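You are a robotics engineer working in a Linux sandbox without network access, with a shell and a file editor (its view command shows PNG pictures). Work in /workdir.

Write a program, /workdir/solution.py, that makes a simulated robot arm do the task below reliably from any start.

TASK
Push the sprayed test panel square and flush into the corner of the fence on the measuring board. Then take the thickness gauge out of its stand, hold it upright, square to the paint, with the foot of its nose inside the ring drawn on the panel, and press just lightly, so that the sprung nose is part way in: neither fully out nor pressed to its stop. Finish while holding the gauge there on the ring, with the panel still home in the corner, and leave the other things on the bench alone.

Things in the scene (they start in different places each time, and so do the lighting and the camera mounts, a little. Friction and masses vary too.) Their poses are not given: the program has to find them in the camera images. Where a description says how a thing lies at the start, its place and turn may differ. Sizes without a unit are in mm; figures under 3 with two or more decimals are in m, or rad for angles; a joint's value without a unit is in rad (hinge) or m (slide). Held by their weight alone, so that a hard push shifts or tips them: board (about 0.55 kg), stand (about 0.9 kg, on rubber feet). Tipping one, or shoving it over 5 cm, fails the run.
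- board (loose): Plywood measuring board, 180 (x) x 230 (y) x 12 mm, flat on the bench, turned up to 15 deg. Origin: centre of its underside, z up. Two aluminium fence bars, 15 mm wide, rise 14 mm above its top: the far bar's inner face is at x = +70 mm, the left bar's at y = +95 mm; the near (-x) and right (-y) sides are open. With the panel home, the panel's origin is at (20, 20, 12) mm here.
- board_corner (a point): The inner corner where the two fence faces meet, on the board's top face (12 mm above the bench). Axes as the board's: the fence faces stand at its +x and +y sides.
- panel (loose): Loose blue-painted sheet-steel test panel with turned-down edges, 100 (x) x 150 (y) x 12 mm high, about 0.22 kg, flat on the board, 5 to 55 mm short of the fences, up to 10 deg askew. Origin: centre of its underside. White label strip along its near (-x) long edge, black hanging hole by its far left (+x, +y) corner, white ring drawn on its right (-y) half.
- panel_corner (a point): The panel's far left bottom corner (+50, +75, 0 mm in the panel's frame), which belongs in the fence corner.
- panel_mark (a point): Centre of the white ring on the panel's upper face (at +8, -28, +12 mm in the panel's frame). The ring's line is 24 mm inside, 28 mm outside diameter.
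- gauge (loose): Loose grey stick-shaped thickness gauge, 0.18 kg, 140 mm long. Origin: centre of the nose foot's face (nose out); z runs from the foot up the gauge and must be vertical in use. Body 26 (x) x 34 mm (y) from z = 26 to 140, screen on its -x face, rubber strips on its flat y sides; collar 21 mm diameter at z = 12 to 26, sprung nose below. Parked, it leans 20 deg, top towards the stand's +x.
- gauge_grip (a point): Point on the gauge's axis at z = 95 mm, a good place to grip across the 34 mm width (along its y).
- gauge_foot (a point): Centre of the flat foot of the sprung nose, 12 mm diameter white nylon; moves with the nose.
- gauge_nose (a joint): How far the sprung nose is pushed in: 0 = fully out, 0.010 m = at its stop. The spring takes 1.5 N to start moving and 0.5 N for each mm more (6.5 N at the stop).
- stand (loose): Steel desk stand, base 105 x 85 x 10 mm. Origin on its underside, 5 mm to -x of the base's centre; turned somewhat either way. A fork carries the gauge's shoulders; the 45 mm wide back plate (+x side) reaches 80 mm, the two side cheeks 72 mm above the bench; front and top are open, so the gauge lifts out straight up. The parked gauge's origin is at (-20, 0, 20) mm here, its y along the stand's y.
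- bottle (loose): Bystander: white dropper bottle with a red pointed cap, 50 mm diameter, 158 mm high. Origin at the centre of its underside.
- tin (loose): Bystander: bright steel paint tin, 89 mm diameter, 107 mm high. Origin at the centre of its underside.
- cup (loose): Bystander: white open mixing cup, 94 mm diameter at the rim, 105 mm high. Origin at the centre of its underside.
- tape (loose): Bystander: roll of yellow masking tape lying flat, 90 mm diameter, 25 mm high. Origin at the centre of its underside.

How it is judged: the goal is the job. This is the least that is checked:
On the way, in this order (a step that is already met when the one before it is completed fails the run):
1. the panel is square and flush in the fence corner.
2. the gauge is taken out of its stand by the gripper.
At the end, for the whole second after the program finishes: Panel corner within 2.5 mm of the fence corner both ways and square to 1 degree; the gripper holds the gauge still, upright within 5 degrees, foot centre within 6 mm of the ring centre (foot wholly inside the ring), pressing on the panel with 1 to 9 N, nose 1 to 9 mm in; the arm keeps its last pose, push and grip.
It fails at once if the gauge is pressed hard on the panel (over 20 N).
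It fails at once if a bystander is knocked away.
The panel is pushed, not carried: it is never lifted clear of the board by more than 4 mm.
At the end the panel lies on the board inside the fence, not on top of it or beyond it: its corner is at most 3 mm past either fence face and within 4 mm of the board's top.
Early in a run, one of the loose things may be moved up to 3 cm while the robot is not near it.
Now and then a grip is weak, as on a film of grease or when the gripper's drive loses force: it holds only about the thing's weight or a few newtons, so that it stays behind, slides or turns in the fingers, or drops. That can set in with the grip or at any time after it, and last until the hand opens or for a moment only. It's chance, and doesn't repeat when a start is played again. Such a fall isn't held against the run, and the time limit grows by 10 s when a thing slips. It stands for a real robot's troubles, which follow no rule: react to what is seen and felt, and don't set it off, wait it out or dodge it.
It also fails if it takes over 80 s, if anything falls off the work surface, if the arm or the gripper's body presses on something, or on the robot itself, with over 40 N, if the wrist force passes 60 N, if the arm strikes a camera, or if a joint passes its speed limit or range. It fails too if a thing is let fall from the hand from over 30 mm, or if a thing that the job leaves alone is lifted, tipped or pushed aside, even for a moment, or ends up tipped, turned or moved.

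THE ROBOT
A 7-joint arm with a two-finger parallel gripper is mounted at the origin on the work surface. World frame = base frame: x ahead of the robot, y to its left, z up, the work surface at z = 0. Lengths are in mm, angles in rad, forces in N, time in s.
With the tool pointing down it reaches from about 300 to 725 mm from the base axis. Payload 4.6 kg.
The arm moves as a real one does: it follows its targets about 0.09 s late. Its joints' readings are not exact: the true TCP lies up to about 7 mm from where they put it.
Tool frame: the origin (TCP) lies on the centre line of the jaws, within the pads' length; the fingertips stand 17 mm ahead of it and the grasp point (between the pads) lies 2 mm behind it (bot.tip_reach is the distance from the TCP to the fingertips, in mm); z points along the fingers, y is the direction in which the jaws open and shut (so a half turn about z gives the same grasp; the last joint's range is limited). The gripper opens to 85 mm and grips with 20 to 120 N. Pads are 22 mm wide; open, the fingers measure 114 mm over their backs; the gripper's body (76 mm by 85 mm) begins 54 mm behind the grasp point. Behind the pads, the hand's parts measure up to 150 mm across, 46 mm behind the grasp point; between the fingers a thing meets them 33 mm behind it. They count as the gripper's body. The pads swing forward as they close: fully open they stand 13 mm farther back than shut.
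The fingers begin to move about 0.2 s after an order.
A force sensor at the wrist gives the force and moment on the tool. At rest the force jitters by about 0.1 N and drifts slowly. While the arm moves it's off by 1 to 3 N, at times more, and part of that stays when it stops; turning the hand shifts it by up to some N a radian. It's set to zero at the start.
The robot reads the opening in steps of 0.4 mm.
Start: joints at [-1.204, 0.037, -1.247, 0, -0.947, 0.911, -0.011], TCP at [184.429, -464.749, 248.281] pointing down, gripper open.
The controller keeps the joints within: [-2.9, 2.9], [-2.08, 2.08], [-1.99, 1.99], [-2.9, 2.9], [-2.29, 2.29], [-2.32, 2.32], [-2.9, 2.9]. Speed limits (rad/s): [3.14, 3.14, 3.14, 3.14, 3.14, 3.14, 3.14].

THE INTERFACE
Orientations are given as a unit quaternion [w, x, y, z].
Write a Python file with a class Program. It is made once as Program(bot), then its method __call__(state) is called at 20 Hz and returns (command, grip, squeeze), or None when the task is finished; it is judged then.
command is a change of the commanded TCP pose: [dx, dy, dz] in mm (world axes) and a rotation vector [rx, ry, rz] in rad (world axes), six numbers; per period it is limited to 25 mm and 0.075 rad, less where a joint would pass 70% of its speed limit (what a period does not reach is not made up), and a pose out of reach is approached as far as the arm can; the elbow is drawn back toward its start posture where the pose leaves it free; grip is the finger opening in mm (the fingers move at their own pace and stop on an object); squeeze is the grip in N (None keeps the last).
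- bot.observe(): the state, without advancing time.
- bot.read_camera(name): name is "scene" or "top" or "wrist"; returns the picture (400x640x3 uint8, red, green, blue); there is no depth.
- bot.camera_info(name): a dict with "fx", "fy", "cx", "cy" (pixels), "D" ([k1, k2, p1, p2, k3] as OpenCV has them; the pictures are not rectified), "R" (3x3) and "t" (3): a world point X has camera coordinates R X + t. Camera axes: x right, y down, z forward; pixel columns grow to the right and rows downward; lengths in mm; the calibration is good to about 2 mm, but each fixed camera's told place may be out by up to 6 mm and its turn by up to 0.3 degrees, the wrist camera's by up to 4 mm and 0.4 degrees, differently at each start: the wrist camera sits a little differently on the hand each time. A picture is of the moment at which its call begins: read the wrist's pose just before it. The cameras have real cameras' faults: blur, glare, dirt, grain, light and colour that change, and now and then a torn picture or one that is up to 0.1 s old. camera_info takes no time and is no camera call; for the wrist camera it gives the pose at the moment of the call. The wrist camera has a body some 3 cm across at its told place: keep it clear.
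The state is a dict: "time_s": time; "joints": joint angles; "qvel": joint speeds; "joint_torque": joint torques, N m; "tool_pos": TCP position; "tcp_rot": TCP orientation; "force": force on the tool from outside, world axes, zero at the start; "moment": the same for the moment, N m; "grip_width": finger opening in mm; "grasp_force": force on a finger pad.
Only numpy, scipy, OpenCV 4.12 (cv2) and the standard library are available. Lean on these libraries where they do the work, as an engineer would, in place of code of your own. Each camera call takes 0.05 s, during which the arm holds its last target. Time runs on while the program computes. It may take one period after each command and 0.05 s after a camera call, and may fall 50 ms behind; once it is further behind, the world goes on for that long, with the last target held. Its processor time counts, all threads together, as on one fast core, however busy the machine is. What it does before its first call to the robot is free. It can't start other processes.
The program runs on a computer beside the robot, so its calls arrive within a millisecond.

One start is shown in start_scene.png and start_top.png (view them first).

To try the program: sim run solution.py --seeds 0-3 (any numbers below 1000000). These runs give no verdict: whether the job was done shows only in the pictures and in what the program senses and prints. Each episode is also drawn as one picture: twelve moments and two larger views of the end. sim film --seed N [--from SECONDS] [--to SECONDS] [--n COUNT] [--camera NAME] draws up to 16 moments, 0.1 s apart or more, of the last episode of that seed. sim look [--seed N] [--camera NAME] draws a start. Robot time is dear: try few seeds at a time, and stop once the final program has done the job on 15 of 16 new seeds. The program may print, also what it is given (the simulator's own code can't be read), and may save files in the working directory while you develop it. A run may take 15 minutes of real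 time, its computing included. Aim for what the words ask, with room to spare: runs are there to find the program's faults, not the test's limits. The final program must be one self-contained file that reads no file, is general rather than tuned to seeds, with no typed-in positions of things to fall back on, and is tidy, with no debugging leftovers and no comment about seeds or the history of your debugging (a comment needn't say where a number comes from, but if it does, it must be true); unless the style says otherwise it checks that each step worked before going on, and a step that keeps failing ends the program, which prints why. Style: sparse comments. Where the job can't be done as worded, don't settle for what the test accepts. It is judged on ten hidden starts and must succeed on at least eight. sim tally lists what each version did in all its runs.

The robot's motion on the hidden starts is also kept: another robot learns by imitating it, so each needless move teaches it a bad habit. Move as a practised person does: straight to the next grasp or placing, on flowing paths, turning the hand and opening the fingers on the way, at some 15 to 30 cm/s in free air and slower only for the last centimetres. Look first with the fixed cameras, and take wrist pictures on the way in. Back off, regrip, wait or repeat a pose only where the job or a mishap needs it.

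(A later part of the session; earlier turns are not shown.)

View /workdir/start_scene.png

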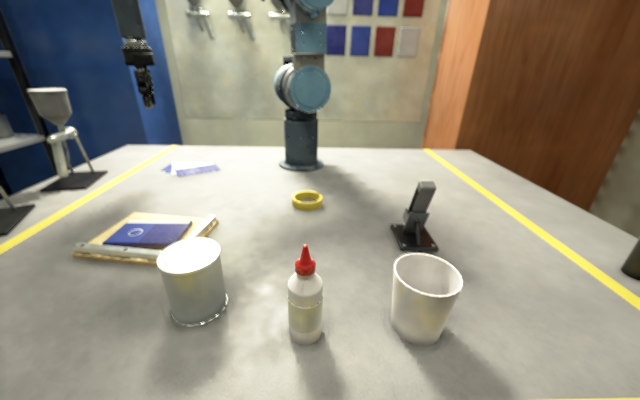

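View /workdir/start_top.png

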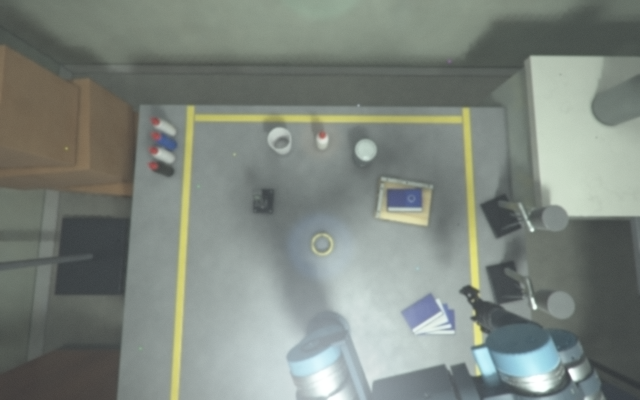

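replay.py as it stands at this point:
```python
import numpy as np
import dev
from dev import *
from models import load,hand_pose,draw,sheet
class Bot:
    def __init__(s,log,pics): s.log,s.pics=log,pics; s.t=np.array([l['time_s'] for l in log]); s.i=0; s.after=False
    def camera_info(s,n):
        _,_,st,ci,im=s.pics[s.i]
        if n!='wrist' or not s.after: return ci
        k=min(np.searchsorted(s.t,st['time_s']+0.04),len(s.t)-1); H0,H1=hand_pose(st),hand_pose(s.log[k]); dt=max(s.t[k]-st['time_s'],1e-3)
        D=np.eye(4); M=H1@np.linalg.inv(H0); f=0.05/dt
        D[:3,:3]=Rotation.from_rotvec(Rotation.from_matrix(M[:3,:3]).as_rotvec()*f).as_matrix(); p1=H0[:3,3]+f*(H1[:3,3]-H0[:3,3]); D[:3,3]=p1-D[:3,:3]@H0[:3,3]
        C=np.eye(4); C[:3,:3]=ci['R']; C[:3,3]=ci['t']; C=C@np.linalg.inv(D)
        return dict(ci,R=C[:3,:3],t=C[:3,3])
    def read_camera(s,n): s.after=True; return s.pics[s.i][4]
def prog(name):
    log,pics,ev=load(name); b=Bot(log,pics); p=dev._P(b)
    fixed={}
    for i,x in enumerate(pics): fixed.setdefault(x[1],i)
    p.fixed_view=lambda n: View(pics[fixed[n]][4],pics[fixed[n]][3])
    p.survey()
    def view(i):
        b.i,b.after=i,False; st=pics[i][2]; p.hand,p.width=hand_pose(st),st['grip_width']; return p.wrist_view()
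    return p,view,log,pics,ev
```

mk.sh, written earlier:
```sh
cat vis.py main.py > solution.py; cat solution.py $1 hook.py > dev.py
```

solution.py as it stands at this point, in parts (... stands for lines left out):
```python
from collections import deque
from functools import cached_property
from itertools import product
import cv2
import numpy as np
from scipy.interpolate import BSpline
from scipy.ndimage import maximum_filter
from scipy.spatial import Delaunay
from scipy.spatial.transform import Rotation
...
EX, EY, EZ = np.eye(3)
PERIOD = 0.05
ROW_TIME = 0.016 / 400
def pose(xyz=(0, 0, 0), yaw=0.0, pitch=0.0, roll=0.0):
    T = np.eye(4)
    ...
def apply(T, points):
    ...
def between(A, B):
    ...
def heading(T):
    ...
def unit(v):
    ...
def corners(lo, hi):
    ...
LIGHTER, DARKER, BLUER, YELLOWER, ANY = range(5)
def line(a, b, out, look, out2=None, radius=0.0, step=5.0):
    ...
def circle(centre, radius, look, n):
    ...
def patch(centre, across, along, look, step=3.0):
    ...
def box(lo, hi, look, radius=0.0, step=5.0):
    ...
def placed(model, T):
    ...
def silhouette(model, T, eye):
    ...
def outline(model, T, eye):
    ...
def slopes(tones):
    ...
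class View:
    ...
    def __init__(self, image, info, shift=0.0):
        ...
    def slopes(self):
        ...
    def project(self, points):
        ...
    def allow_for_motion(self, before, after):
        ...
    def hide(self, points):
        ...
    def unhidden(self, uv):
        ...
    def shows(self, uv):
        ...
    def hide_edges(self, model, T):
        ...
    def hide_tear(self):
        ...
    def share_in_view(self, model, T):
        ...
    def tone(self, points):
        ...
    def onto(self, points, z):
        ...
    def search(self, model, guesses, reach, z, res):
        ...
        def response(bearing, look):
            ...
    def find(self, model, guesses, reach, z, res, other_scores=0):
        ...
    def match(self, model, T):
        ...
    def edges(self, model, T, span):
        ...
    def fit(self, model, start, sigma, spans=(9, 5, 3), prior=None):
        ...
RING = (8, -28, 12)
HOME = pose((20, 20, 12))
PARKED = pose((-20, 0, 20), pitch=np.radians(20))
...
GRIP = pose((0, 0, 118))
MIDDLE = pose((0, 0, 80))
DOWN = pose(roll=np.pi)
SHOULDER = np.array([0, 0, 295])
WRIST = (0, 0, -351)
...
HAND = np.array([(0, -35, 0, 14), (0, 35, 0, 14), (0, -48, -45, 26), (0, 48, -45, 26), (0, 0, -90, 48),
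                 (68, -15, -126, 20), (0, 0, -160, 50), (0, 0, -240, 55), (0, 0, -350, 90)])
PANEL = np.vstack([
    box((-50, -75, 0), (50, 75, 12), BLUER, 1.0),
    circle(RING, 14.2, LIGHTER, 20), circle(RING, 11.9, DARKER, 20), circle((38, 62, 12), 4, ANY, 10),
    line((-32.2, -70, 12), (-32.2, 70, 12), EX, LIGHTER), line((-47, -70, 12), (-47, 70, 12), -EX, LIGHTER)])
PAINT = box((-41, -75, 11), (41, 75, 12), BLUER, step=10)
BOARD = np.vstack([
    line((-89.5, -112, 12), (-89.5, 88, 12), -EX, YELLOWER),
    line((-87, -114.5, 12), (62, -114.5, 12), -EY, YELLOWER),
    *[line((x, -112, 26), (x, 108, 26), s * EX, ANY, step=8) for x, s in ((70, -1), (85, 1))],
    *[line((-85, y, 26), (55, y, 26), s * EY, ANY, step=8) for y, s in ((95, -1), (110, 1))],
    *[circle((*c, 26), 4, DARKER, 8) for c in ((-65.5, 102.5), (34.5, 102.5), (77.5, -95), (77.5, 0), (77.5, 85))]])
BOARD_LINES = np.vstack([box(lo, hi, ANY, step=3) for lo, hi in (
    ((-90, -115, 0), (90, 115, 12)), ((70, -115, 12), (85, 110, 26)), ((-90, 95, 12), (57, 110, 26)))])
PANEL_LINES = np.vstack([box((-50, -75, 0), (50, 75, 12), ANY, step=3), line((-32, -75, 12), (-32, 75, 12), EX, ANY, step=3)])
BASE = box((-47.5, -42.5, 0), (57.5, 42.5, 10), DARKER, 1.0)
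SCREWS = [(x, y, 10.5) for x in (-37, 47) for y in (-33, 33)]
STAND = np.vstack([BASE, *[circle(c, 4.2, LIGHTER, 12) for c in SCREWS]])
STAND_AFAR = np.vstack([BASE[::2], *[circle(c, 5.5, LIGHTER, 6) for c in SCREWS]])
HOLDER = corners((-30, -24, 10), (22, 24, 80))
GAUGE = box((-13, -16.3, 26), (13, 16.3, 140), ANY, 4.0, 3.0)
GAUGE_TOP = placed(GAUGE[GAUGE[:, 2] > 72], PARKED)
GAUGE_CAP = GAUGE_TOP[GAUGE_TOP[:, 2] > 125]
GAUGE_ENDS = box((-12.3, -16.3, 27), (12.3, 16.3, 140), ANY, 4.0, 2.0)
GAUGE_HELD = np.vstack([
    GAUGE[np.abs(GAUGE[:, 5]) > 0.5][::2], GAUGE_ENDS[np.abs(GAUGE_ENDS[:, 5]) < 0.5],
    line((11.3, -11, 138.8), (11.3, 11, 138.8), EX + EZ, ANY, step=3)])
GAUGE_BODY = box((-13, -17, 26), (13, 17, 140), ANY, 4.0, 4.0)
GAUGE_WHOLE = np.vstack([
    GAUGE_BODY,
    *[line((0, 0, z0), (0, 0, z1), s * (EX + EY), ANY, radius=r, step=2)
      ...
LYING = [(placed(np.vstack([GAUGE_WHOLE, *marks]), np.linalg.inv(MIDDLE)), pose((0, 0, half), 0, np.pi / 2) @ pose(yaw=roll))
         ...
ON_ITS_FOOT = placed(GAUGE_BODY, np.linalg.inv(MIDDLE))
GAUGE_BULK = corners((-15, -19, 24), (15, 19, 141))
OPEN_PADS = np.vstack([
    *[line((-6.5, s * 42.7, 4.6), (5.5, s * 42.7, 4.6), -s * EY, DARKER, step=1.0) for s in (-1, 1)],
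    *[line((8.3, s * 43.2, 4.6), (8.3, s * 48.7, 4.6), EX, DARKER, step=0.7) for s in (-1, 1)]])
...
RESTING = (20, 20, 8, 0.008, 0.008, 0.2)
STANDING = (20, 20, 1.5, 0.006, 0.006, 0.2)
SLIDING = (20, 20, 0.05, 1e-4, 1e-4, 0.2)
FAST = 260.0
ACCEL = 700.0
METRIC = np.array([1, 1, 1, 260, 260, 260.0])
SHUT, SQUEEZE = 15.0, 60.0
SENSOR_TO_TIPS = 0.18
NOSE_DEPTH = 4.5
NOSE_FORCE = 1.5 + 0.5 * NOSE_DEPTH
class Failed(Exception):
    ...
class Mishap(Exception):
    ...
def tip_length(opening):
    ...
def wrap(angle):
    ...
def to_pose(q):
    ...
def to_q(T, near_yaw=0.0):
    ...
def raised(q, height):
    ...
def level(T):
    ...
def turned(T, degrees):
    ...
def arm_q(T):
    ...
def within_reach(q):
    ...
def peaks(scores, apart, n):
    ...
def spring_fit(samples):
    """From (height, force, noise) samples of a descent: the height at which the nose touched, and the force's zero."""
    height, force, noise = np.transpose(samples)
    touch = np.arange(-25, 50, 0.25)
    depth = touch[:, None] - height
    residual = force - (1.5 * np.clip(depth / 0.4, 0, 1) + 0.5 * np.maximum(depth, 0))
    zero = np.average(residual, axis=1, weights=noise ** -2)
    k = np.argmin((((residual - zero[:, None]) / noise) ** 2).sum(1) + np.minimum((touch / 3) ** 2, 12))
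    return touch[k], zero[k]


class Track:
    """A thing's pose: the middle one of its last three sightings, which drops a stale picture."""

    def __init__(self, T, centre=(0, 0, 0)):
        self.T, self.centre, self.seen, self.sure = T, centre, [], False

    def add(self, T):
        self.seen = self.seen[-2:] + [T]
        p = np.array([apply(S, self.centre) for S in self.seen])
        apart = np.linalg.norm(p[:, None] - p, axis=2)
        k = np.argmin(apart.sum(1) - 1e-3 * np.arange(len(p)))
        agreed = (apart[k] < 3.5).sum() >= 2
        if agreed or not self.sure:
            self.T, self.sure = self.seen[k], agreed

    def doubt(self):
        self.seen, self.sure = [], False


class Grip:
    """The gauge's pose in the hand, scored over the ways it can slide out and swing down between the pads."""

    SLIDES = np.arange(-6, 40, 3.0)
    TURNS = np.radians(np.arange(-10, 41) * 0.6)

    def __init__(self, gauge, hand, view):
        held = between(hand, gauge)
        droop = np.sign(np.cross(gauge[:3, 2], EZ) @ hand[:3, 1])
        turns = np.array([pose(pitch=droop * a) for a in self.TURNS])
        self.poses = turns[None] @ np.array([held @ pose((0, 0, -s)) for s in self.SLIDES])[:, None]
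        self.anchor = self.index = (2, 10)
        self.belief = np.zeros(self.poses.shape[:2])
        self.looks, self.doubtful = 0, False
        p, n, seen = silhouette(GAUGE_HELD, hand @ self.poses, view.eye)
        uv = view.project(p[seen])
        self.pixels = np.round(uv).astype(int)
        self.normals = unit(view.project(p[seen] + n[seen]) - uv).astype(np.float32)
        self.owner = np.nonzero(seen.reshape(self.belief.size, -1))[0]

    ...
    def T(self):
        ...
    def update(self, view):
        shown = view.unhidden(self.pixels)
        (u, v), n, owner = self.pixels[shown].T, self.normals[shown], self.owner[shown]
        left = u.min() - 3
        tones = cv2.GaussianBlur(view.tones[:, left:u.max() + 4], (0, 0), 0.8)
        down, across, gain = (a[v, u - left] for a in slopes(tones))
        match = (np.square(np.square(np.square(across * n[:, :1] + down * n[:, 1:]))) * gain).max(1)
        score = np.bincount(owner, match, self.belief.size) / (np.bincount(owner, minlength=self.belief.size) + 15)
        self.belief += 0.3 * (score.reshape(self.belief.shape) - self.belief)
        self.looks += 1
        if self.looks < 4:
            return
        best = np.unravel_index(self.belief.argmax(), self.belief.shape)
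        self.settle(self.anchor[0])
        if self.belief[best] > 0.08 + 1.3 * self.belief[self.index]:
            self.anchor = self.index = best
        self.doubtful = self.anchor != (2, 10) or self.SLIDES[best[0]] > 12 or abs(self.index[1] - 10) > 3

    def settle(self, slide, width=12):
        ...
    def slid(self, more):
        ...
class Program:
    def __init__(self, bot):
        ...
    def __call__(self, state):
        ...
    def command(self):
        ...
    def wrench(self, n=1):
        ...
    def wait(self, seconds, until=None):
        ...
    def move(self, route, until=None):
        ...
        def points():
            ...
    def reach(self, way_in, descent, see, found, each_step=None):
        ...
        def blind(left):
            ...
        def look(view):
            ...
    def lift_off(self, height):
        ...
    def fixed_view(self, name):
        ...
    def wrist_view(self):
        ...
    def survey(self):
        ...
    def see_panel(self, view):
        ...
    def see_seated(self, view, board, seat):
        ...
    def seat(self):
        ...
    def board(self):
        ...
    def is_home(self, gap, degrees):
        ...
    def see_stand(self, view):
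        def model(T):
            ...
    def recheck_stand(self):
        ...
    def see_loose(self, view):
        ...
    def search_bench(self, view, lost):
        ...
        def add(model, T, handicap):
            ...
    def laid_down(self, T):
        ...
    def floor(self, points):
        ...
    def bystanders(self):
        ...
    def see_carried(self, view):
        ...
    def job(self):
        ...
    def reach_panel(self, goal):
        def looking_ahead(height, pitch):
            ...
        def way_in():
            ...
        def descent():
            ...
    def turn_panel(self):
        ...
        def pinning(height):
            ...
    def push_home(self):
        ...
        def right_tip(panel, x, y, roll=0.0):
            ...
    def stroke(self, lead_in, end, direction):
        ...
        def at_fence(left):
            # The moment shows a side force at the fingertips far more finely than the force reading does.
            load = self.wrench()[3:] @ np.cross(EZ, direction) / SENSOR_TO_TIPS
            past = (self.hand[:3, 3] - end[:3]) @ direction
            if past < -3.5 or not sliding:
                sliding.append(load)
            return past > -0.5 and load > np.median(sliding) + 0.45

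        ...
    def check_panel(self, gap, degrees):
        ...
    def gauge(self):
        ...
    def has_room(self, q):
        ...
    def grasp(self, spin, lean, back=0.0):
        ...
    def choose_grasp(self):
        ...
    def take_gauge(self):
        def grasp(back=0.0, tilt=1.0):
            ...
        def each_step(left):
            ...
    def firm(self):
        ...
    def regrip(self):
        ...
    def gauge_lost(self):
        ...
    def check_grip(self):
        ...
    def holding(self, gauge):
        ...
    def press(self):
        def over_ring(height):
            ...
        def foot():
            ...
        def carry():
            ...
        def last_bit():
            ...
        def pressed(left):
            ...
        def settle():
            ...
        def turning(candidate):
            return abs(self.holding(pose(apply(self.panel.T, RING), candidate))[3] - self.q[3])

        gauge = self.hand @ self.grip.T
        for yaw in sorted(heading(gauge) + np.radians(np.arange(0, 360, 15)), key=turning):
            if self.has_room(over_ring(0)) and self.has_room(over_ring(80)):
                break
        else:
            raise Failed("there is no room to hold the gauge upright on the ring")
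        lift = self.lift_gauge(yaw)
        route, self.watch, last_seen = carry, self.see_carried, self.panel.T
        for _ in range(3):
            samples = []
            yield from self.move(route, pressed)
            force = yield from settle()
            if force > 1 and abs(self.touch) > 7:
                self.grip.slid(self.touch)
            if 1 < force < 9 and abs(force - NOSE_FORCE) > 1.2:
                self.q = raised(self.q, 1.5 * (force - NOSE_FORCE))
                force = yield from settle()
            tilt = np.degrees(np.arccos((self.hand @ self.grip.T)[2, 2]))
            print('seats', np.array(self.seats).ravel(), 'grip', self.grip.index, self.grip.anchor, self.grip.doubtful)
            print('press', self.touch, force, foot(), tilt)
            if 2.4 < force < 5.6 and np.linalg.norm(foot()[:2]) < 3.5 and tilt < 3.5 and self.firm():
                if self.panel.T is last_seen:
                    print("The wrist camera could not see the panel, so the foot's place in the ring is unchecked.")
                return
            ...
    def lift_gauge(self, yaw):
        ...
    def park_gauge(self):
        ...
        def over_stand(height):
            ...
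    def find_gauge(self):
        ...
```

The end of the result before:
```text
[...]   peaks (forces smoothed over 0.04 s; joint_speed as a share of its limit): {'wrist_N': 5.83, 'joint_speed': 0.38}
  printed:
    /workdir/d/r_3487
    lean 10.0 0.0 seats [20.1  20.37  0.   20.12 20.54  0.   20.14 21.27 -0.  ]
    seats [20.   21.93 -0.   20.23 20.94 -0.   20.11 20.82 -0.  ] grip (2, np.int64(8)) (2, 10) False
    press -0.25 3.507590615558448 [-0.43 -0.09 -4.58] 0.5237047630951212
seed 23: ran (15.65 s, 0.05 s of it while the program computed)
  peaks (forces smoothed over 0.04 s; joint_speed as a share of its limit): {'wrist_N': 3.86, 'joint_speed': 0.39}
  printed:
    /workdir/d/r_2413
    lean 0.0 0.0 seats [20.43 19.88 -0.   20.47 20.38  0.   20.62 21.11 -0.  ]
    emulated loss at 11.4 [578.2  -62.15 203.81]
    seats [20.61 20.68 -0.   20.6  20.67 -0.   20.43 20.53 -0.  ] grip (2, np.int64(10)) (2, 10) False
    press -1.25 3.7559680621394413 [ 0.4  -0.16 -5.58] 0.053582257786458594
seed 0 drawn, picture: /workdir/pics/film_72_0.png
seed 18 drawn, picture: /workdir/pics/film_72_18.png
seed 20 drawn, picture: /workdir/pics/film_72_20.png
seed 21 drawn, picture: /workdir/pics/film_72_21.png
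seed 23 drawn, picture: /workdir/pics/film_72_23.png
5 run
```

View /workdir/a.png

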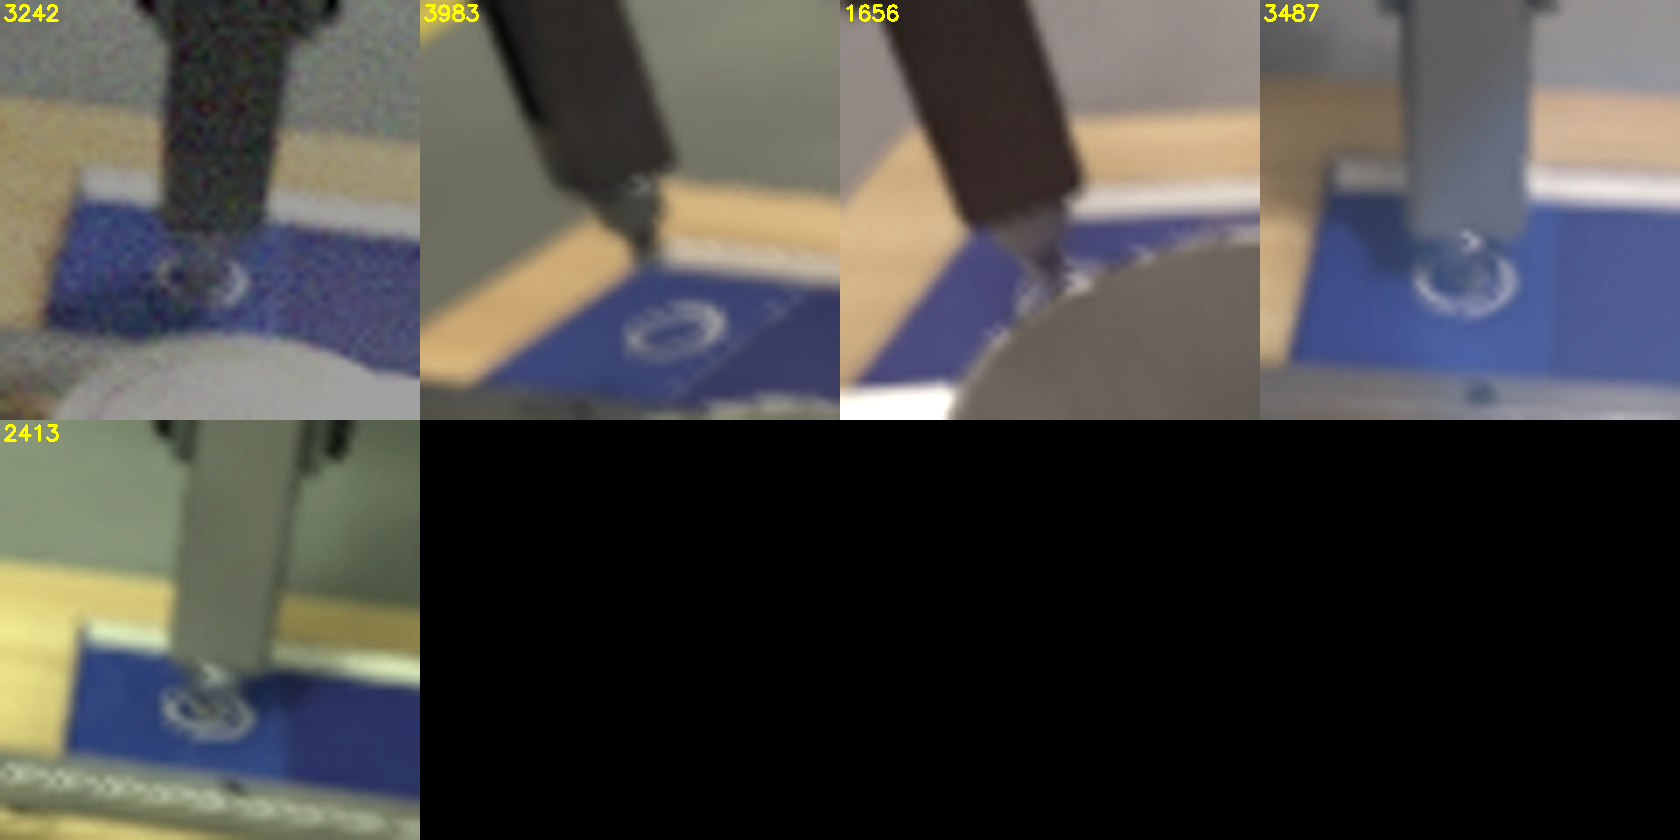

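```bash
cd /workdir && cat > t18.py <<'EOF'
import sys
from replay import *
def frames(f):
    p,view,log,pics,ev=prog(f)
    W=[i for i,x in enumerate(pics) if x[1]=='wrist']
    for i in W[:8]: view(i)
    held=[i for i in W if 22<pics[i][2]['grip_width']<37]
    j=len(held)-1
    while j and pics[held[j]][2]['time_s']-pics[held[j-1]][2]['time_s']<3 and held[j]-held[j-1]<2: j-=1
    held=held[j:]; i0=held[0]
    E=[e for e in ev if e[0]<i0 and e[1]=='other' and e[4]>.6]
    e=E[-2]; G=e[3]@PARKED if (e[2][:,2]>100).any() else e[3]@np.linalg.inv(MIDDLE)
    v=view(i0); return G,p.hand.copy(),v,[(pics[i][2]['time_s'],hand_pose(pics[i][2]),view(i)) for i in held]
if __name__=='__main__':
  rows=[]
  for f in sys.argv[1:]:
    G,H,v0,F=frames(f); g=Grip(G,H,v0); S=[]
    for t,Hh,v in F:
        if Hh[2,3]<H[2,3]+35 and not g.looks: continue
        b=g.belief.copy(); g.update(v); s=(g.belief-b)/.3+b
        r=np.clip(s[2]*255/.8,0,255); im=cv2.applyColorMap(np.uint8(r[:,None]),cv2.COLORMAP_JET); im=cv2.resize(im,(10,51*7),interpolation=0); im[g.index[1]*7+3,2:8]=255; S.append(im)
    S=np.hstack(S)[:,:520]; S=np.hstack([S,np.zeros((357,520-S.shape[1],3),np.uint8)]); S[73]//=2
    b=cv2.resize(cv2.applyColorMap(np.uint8(np.clip(g.belief.T*255/.8,0,255)),cv2.COLORMAP_JET),(160,357),interpolation=0)
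    t,Hh,v=F[-2]; im=draw(v,[(GAUGE_HELD,Hh@g.poses[2,10])],2)[800-2*250:,480:1180]; im=cv2.resize(im,(500,357)); cv2.putText(im,f,(3,20),0,.7,(0,255,255),2)
    rows.append(np.hstack([S,b,im])[:,::1])
  sheet([cv2.resize(r,None,fx=.8,fy=.8) for r in rows],2)
EOF
python t18.py 1656 3983 5529 3487 2413 3242 4922 d/r_4562.pkl d/r_1972.pkl d/r_4694.pkl
```

View /workdir/a.png

```text
Traceback (most recent call last):
  File "/workdir/t18.py", line 22, in <module>
    S=np.hstack(S)[:,:520]; S=np.hstack([S,np.zeros((357,520-S.shape[1],3),np.uint8)]); S[73]//=2
      ~~~~~~~~~^^^
ValueError: need at least one array to concatenate
```

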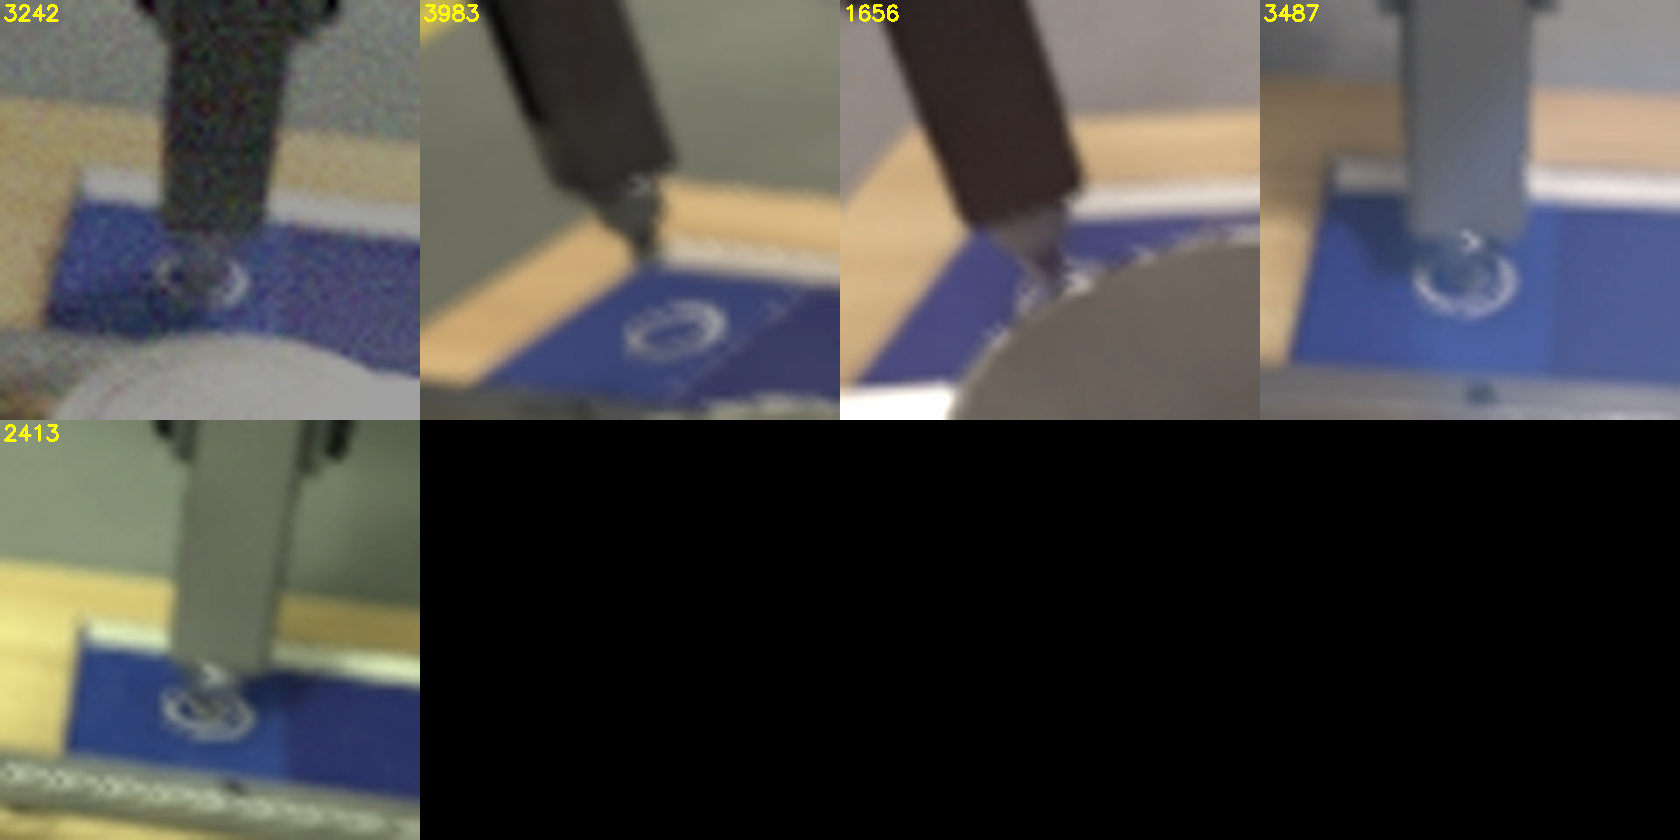

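```bash
cd /workdir && sed -i 's/held\[j\]-held\[j-1\]<2/held[j]-held[j-1]<6/' t18.py && python t18.py 1656 3983 5529 3487 2413 3242 4922 d/r_4562.pkl d/r_1972.pkl d/r_4694.pkl
```

View /workdir/a.png

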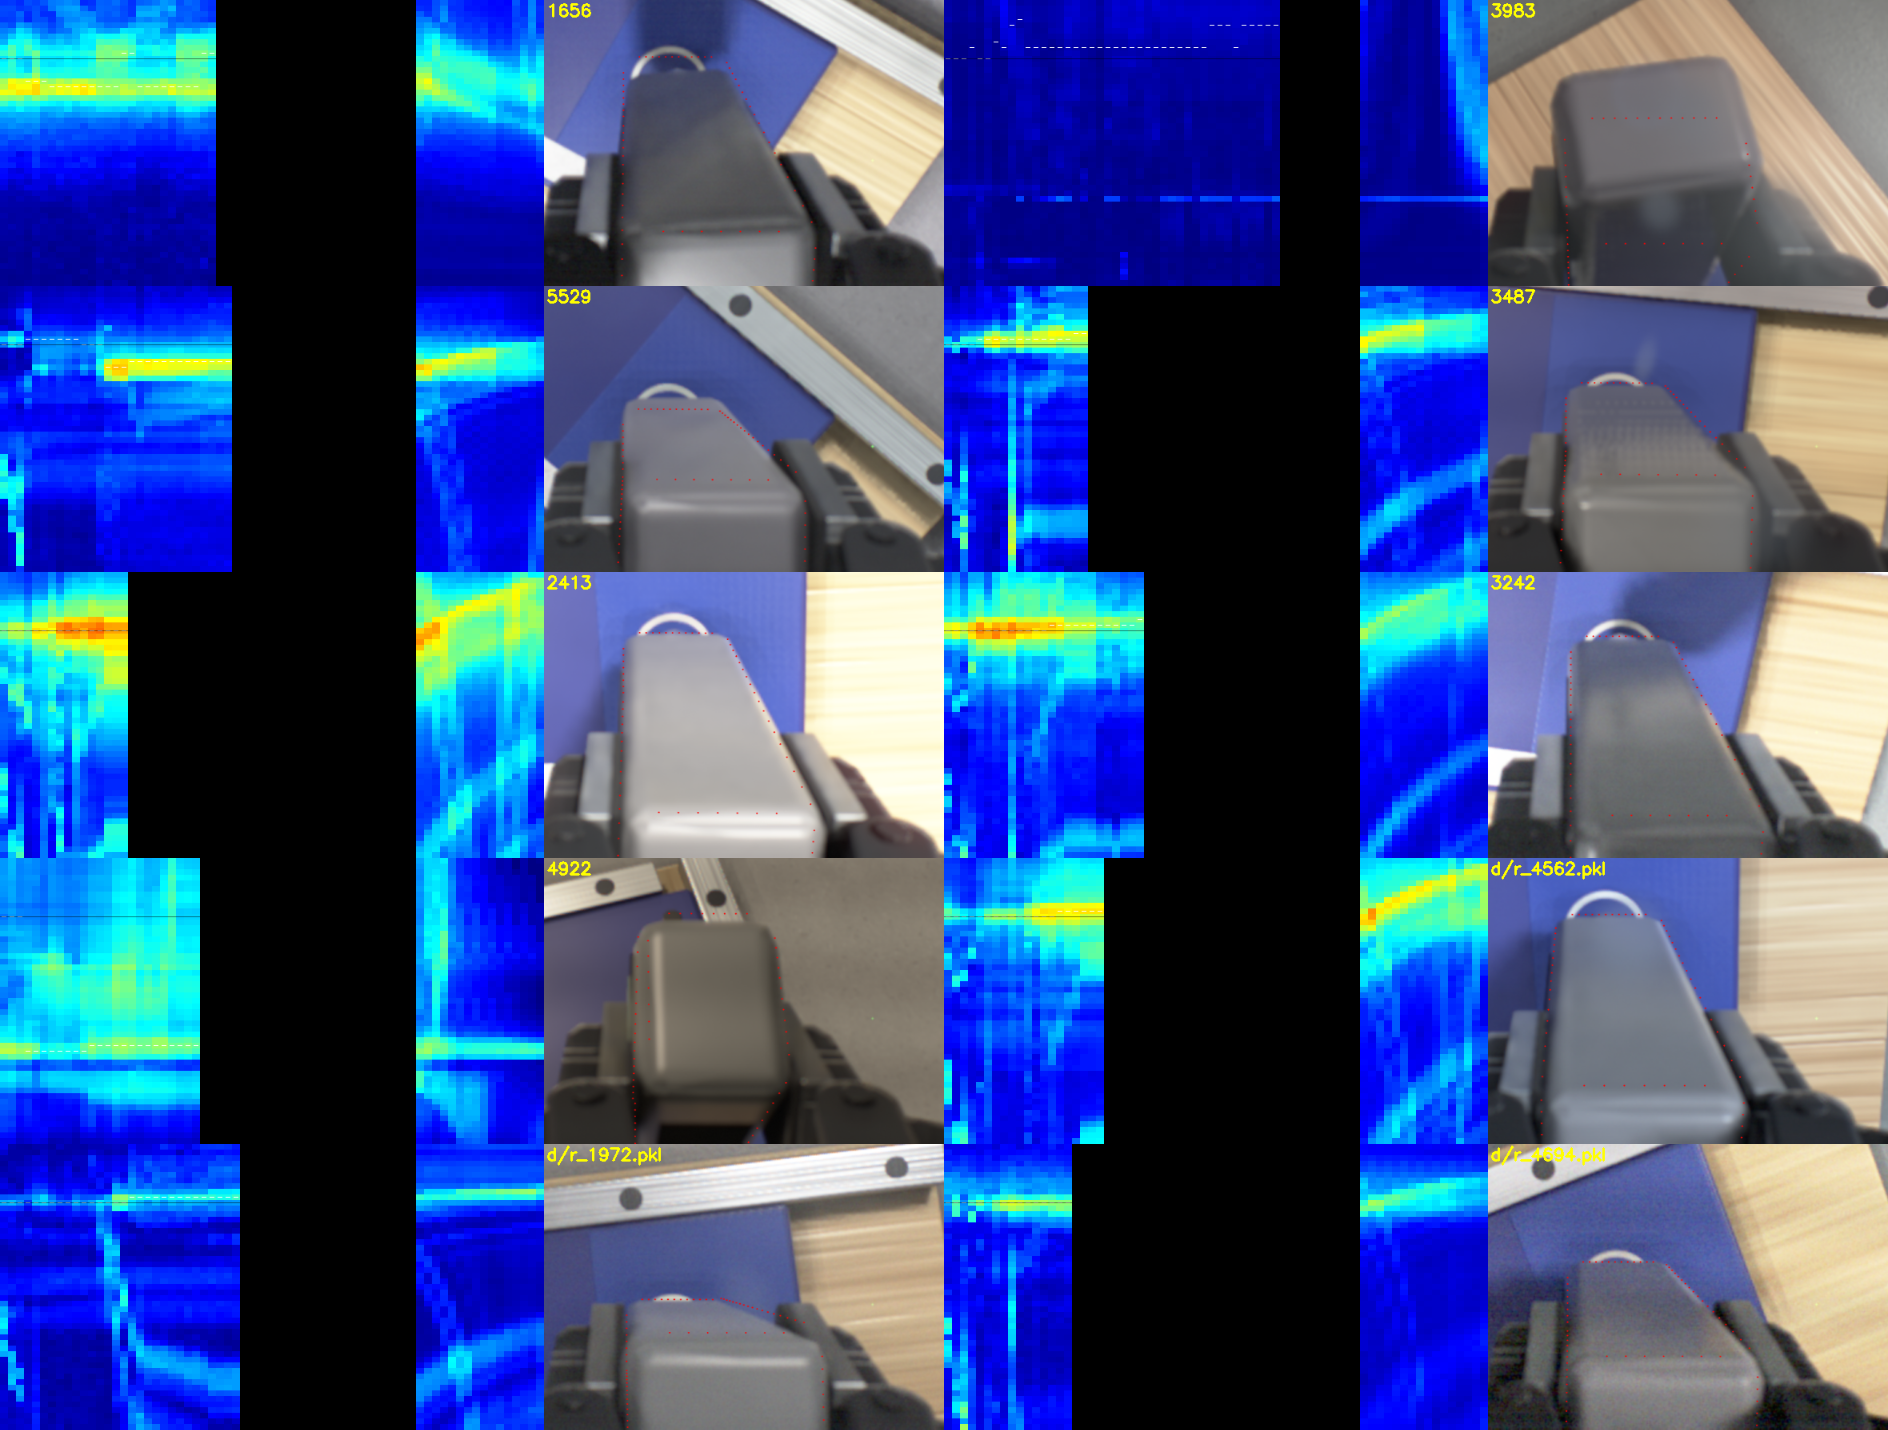

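```bash
cd /workdir && python - <<'EOF'
s=open('main.py').read()
def rep(a,b,n=1):
    global s
    assert s.count(a)==n,(a,s.count(a))
    s=s.replace(a,b)
rep('''        self.anchor = self.index = (2, 10)
''','''        self.index = self.AS_TAKEN
''')
rep('''    TURNS = np.radians(np.arange(-10, 41) * 0.6)
''','''    TURNS = np.radians(np.arange(-10, 41) * 0.6)
    AS_TAKEN = (2, 10)
''')
rep('''        self.looks, self.doubtful = 0, False
''','''        # Leaning far away from the camera, the gauge hides its own length.
        self.hidden = self.doubtful = (held[:3, 2] @ EX) > 0.5
        self.looks, self.felt = 0, False
''')
i,j=s.index("        if self.looks < 4:"),s.index("class Program")
s=s[:i]+'''        if self.looks < 4 or self.hidden:
            return
        best = np.unravel_index(self.belief.argmax(), self.belief.shape)
        self.settle(self.index[0], 12)
        if not self.felt and self.belief[best] > 0.08 + 1.3 * self.belief[self.index]:
            self.index = best
        self.doubtful = self.SLIDES[best[0]] > 12 or (np.abs(np.subtract(self.index, self.AS_TAKEN)) > (0, 3)).any()

    def settle(self, slide, width):
        """Take the best turn for a given slide, leaning to the present one."""
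        away = np.arange(len(self.TURNS)) - self.index[1]
        merit = self.belief[slide] * np.exp(-(away / width) ** 2) + 0.02 * (away == 0)
        self.index = (slide, self.index[1] if self.hidden else merit.argmax())

    def slid(self, more):
        """Take in a slide that was felt rather than seen."""
        self.settle(np.abs(self.SLIDES - self.SLIDES[self.index[0]] - more).argmin(), 25)
        self.felt = True


'''+s[j:]
rep("            if force > 1 and abs(self.touch) > 7:","            if abs(self.touch) > 7:")
rep("self.grip.index, self.grip.anchor,","np.array(self.grip.index),")
rep('''                if self.panel.T is last_seen:
                    print("The wrist camera could not see the panel, so the foot's place in the ring is unchecked.")
''','''                if self.grip.hidden or self.panel.T is last_seen:
                    print("The wrist camera cannot show whether the foot is inside the ring.")
''')
open('main.py','w').write(s)
EOF
sh mk.sh; cat > t19.py <<'EOF'
from t18 import *
for f in sys.argv[1:]:
    try: G,H,v0,F=frames(f)
    except Exception as e: print(f,'-'); continue
    g=Grip(G,H,v0); o=[]
    for t,Hh,v in F:
        if Hh[2,3]<H[2,3]+35 and not g.looks: continue
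        g.update(v); o.append('%d,%d%s'%(*g.index,'!'*bool(g.doubtful)))
    print(f,'%.2f'%between(H,G)[0,2],' '.join(o[3:]))
EOF
python t19.py 1656 3983 5529 3487 2413 3242 4922 d/r_*.pkl
```

```text
1656 0.00 2,14! 2,14! 2,14! 2,15! 2,15! 2,15! 2,15! 2,15! 2,15! 2,15! 2,15! 2,15! 2,15! 2,15! 2,15! 2,15! 2,15! 2,15! 2,15! 2,15! 2,15! 2,15! 2,15! 2,15!
3983 0.72 2,10! 2,10! 2,10! 2,10! 2,10! 2,10! 2,10! 2,10! 2,10! 2,10! 2,10! 2,10! 2,10! 2,10! 2,10! 2,10! 2,10! 2,10! 2,10! 2,10! 2,10! 2,10! 2,10! 2,10! 2,10! 2,10! 2,10! 2,10! 2,10! 2,10! 2,10! 2,10! 2,10! 2,10! 2,10! 2,10! 2,10! 2,10! 2,10!
5529 0.25 2,9 2,9 2,9 2,9 2,9 2,9 2,9 2,9 2,9 2,9 2,14! 2,14! 2,14! 2,14! 2,14! 2,14! 2,14! 2,14! 2,14! 2,14! 2,14! 2,14! 2,14! 2,14! 2,14! 2,14!
3487 0.18 2,10 2,10 2,10 2,10 2,10 2,10 2,10 2,10 2,10 2,9 2,9 2,9 2,9 2,9 2,9
2413 0.00 2,10 2,10 2,10 2,10 2,10 2,10 2,10 2,10 2,10 2,10 2,10 2,10 2,10
3242 0.00 2,10 2,10 2,10 2,10 2,10 2,10 2,10 2,10 2,10 2,10 2,10 2,10 2,10 2,10 2,10 2,9 2,9 2,9 2,9 2,9 2,9 2,9
4922 0.72 2,10! 2,10! 2,10! 2,10! 2,10! 2,10! 2,10! 2,10! 2,10! 2,10! 2,10! 2,10! 2,10! 2,10! 2,10! 2,10! 2,10! 2,10! 2,10! 2,10! 2,10! 2,10!
d/r_1140.pkl 0.38 
d/r_1880.pkl 0.31 2,7 2,7! 2,7! 2,7! 2,7! 2,12! 2,12! 2,12! 2,12! 2,12! 2,7! 2,7! 2,7! 2,7! 2,7!
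d/r_1972.pkl 0.35 2,10! 2,10! 2,10! 2,10! 2,10! 2,10! 2,10! 2,10 2,10 2,10 2,10 2,10! 2,10! 2,10! 2,9! 2,9! 2,9! 2,9! 2,9! 2,9! 2,9! 2,9! 2,9! 2,9! 2,9! 2,9! 2,9!
d/r_1982.pkl -0.01 2,6! 2,6! 2,5! 2,5! 2,5! 2,5! 2,5! 2,5! 2,5! 2,5! 2,5! 2,5!
d/r_2817.pkl 0.08 2,9! 2,9! 2,9! 2,9! 2,9! 2,9 2,9 2,9 2,9 2,9 2,9 2,9 2,9 2,9 2,9 2,9 2,9
d/r_2878.pkl 0.17 2,10! 2,10! 2,10! 2,10! 2,10! 2,10! 2,10! 2,10! 2,10! 2,10! 2,10! 2,10 2,10 2,10 2,10 2,10 2,10 2,10 2,10 2,10 2,10
d/r_3242.pkl -
d/r_3670.pkl 0.21 2,7! 2,7! 2,7! 2,7! 2,7! 2,7! 2,7 2,6! 2,6! 2,6!
d/r_3973.pkl -0.00 2,7 2,7 2,7 2,7 2,7 2,7 2,7! 2,7! 2,7 2,7 2,7 2,7! 2,7! 2,7 2,7
d/r_4210.pkl 0.00 2,7 2,7 2,7 2,7 2,7 2,7 2,7 2,7 2,7 2,7 2,7 2,7 2,7 2,7 2,7 2,7 2,7
d/r_4223.pkl 0.56 
d/r_4562.pkl 0.02 2,10! 2,10! 2,10! 2,10! 2,10! 2,10! 2,10! 2,10 2,10 2,10 2,10 2,10 2,10 2,10 2,9 2,9 2,9
d/r_4694.pkl 0.21 2,10! 2,10! 2,10! 2,10! 2,10! 2,10! 2,10 2,10 2,10 2,10 2,10 2,10 2,10
d/r_4761.pkl 0.00 2,9 2,9 2,9 2,9 2,9 2,9! 2,9 2,9 2,9! 2,9 2,9 2,9 2,9 2,9 2,8 2,8 2,8 2,8
d/r_4922.pkl -
d/r_5107.pkl 0.00 2,8! 2,8 2,8 2,8 2,8 2,8 2,8! 2,8 2,8! 2,8! 2,8! 2,7 2,7 2,7 2,7 2,7
d/r_5447.pkl 0.00 2,10 2,10 2,10 2,10 2,10 2,10 2,10 2,10 2,10 2,9 2,9 2,9 2,9 2,9 2,9 2,9 2,9 2,9
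d/r_5454.pkl 0.36 2,7! 2,7! 2,7! 2,7! 2,7! 2,7! 2,7! 2,7! 2,7! 2,7! 2,6! 2,6! 2,6! 2,6! 2,6!
d/r_5925.pkl 0.24 2,10 2,10 2,10 2,10 2,10 2,11 2,11 2,11 2,11 2,11 2,11 2,11 2,11 2,11 2,11 2,11 2,11 2,11 2,11 2,11
d/r_6001.pkl 0.14 2,10 2,10 2,10 2,10 2,10 2,10 2,10 2,10 2,10 2,10 2,10 2,10 2,10 2,10 2,10 2,10 2,10 2,10 2,10 2,10
d/r_670.pkl 0.05 2,10 2,10 2,10 2,10 2,10 2,10 2,10 2,10 2,10 2,10 2,9 2,9 2,9 2,9 2,9 2,9 2,9 2,9 2,9
```

```bash
cd /workdir && cat > t20.py <<'EOF'
from t18 import *
import copy
RL=np.vstack([circle(RING,12,ANY,60),circle(RING,14,ANY,60)])
for f in sys.argv[1:]:
    G,H,v0,F=frames(f); log,pics,ev=load(f); P=[e for e in ev if e[1]=='BOARD' and e[4]>.75][-1][3]@HOME
    for mask in (0,1):
        g=Grip(G,H,v0); o=[]
        for t,Hh,v in F:
            if Hh[2,3]<H[2,3]+35 and not g.looks: continue
            if mask: v.hide_edges(RL,P)
            g.update(v); b=g.belief[2].copy(); k=g.index[1]; a=b[k]; b[max(k-2,0):k+3]=0; o.append('%d(%.0f/%.0f)'%(k,100*a,100*b.max()))
        print(f,mask,' '.join(o[3:][-16:]))
EOF
python t20.py d/r_1880.pkl 1656 5529 3487 d/r_1972.pkl d/r_4562.pkl
```

```text
d/r_1880.pkl 0 7(9/16) 7(10/12) 7(8/11) 7(7/11) 7(7/12) 12(11/7) 12(11/9) 12(13/12) 12(17/17) 12(17/20) 7(24/17) 7(26/17) 7(25/17) 7(25/18) 7(24/15)
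d/r_1880.pkl 1 7(9/16) 7(10/12) 7(8/11) 7(7/11) 7(7/12) 12(11/7) 12(11/9) 12(13/12) 12(17/17) 12(17/20) 7(23/17) 7(25/18) 7(24/17) 7(23/15) 7(22/14)
1656 0 15(49/32) 15(47/35) 15(46/36) 15(45/37) 15(45/39) 15(44/38) 15(44/35) 15(44/33) 15(43/33) 15(44/32) 15(45/32) 15(44/34) 15(44/35) 15(44/37) 15(43/38) 15(43/38)
1656 1 15(48/34) 15(47/35) 15(47/36) 15(46/37) 15(46/37) 15(45/37) 15(45/35) 15(45/34) 15(44/34) 15(44/34) 15(45/33) 15(45/34) 15(46/35) 15(46/36) 15(45/37) 15(45/37)
5529 0 14(32/23) 14(39/24) 14(44/25) 14(45/26) 14(46/26) 14(47/26) 14(48/26) 14(49/27) 14(49/27) 14(49/28) 14(48/28) 14(49/28) 14(48/28) 14(48/28) 14(47/28) 14(46/28)
5529 1 14(32/23) 14(39/24) 14(44/25) 14(45/26) 14(46/26) 14(47/27) 14(48/27) 14(48/28) 14(49/28) 14(49/29) 14(50/29) 14(50/29) 14(50/29) 14(49/29) 14(48/29) 14(47/29)
3487 0 10(23/16) 10(25/13) 10(32/16) 10(37/19) 10(39/19) 10(40/20) 10(42/25) 10(42/25) 10(43/27) 9(46/25) 9(46/25) 9(46/26) 9(46/27) 9(46/28) 9(46/29)
3487 1 10(23/16) 10(25/13) 10(32/16) 10(37/19) 10(39/19) 10(40/20) 10(42/25) 10(42/25) 10(43/27) 10(44/30) 10(45/34) 10(44/37) 9(46/29) 9(46/30) 9(46/31)
d/r_1972.pkl 0 10(28/20) 10(31/20) 10(30/18) 9(33/17) 9(32/18) 9(32/19) 9(31/20) 9(31/21) 9(31/22) 9(32/22) 9(32/22) 9(33/22) 9(33/21) 9(33/21) 9(32/21) 9(33/22)
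d/r_1972.pkl 1 10(28/20) 10(31/20) 10(29/17) 9(30/16) 9(30/18) 9(30/19) 9(29/20) 9(29/21) 9(29/22) 9(28/22) 9(28/22) 9(28/22) 9(26/21) 9(25/21) 9(24/21) 9(24/22)
d/r_4562.pkl 0 10(25/19) 10(30/20) 10(33/21) 10(36/22) 10(38/23) 10(38/23) 10(40/27) 10(43/28) 10(45/31) 10(47/33) 10(47/33) 10(48/34) 10(48/35) 9(51/37) 9(51/37) 9(51/36)
d/r_4562.pkl 1 10(25/19) 10(30/20) 10(33/21) 10(36/22) 10(38/23) 10(38/23) 10(40/27) 10(43/28) 10(45/31) 10(47/32) 10(46/33) 10(48/35) 10(49/36) 10(49/36) 9(51/38) 9(51/39)
```

```bash
cd /workdir && python - <<'EOF'
s=open('main.py').read()
def rep(a,b,n=1):
    global s
    assert s.count(a)==n,(a,s.count(a))
    s=s.replace(a,b)
rep("+ 0.02 * (away == 0)","+ 0.04 * (away == 0)")
rep('''            past = (self.hand[:3, 3] - end[:3]) @ direction
            if past < -3.5 or not sliding:
                sliding.append(load)
            return past > -0.5 and load > np.median(sliding) + 0.45
''','''            if left > 6.5 or not sliding:
                sliding.append(load)
                return False
            return (self.hand[:3, 3] - end[:3]) @ direction > -0.5 and load > np.median(sliding) + 0.45
''')
open('main.py','w').write(s)
EOF
sh mk.sh; cat > t21.py <<'EOF'
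from t18 import *
import time
for f in sys.argv[1:]:
    log,pics,ev=load(f); P=[e for e in ev if e[1]=='BOARD' and e[4]>.75][-1][3]@HOME
    for off,dy in (((25,-15,0),0),((-20,22,0),.1),((0,-30,0),-.1)):
        G,H,v0,F=frames(f); p=dev._P(None); g=Grip(G,H,v0); p.grip=g; p.gripped_at=H[2,3]
        T=pose(off)@P@pose(yaw=dy); p.panel=Track(T); [p.panel.add(T) for _ in range(3)]; p.seats.extend([np.r_[20,20,0.]]*3); o=[]
        for t,Hh,v in F:
            p.hand=Hh; t0=time.process_time(); p.see_carried(v)
            if np.linalg.norm(Hh[:2,3]-P[:2,3])<200: o.append('z%.0f:%.0f/%.0fms'%(Hh[2,3],np.linalg.norm(apply(p.panel.T,RING)-apply(P,RING)),1e3*(time.process_time()-t0)))
        print(f,' '.join(o[:11]),p.is_home(2.3,.9))
EOF
python t21.py 5529 3487 2413 d/r_1972.pkl d/r_4694.pkl
```

```text
5529 z234:29/10ms z233:29/10ms z232:29/9ms z230:29/9ms z227:29/9ms z223:29/95ms z216:29/96ms z207:1/109ms z193:1/22ms z185:1/20ms z180:1/21ms True
5529 z234:29/14ms z233:29/9ms z232:29/9ms z230:29/9ms z227:29/9ms z223:29/108ms z216:29/100ms z207:1/98ms z193:1/20ms z185:1/20ms z180:1/20ms True
5529 z234:31/16ms z233:31/9ms z232:31/9ms z230:31/9ms z227:31/9ms z223:31/98ms z216:1/98ms z207:2/20ms z193:1/18ms z185:1/19ms z180:1/20ms True
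3487 z237:29/105ms z235:4/104ms z233:4/75ms z228:1/20ms z220:1/21ms z206:1/20ms z183:1/10ms z166:1/20ms z157:1/19ms z138:1/21ms z138:1/20ms True
3487 z237:28/100ms z235:6/101ms z233:4/74ms z228:1/20ms z220:1/20ms z206:1/22ms z183:1/10ms z166:1/19ms z157:1/20ms z138:1/19ms z138:1/20ms True
3487 z237:30/98ms z235:4/101ms z233:4/74ms z228:1/21ms z220:1/21ms z206:1/19ms z183:1/10ms z166:1/19ms z157:1/20ms z138:1/20ms z138:1/22ms True
2413 z238:29/100ms z236:29/99ms z233:29/103ms z226:2/102ms z217:1/22ms z199:1/22ms z176:1/21ms z162:1/10ms z137:1/20ms z137:1/19ms z136:1/20ms True
2413 z238:28/108ms z236:28/99ms z233:28/98ms z226:2/98ms z217:1/21ms z199:1/22ms z176:1/20ms z162:1/10ms z137:1/20ms z137:1/20ms z136:1/20ms True
2413 z238:30/100ms z236:30/101ms z233:30/101ms z226:2/98ms z217:1/20ms z199:1/20ms z176:1/20ms z162:1/10ms z137:1/19ms z137:1/20ms z136:1/20ms True
d/r_1972.pkl z233:29/17ms z232:29/14ms z231:29/12ms z228:29/40ms z225:29/47ms z221:29/49ms z215:29/49ms z207:29/48ms z194:29/51ms z186:29/49ms z180:29/47ms True
d/r_1972.pkl z233:29/16ms z232:29/17ms z231:29/8ms z228:29/8ms z225:29/8ms z221:29/8ms z215:29/46ms z207:29/46ms z194:29/47ms z186:29/47ms z180:29/45ms True
d/r_1972.pkl z233:31/16ms z232:31/17ms z231:31/8ms z228:31/8ms z225:31/46ms z221:31/46ms z215:31/49ms z207:31/48ms z194:31/47ms z186:31/47ms z180:31/49ms True
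d/r_4694.pkl z235:29/16ms z234:29/16ms z232:29/16ms z227:29/136ms z219:1/97ms z204:1/19ms z181:1/19ms z164:1/20ms z155:1/19ms z134:0/19ms z134:0/19ms True
d/r_4694.pkl z235:29/16ms z234:29/16ms z232:29/17ms z227:29/133ms z219:1/93ms z204:1/19ms z181:1/19ms z164:1/19ms z155:1/19ms z134:0/20ms z134:0/19ms True
d/r_4694.pkl z235:31/16ms z234:31/16ms z232:31/16ms z227:31/134ms z219:1/95ms z204:1/19ms z181:1/19ms z164:1/19ms z155:1/18ms z134:0/18ms z134:0/18ms True
```

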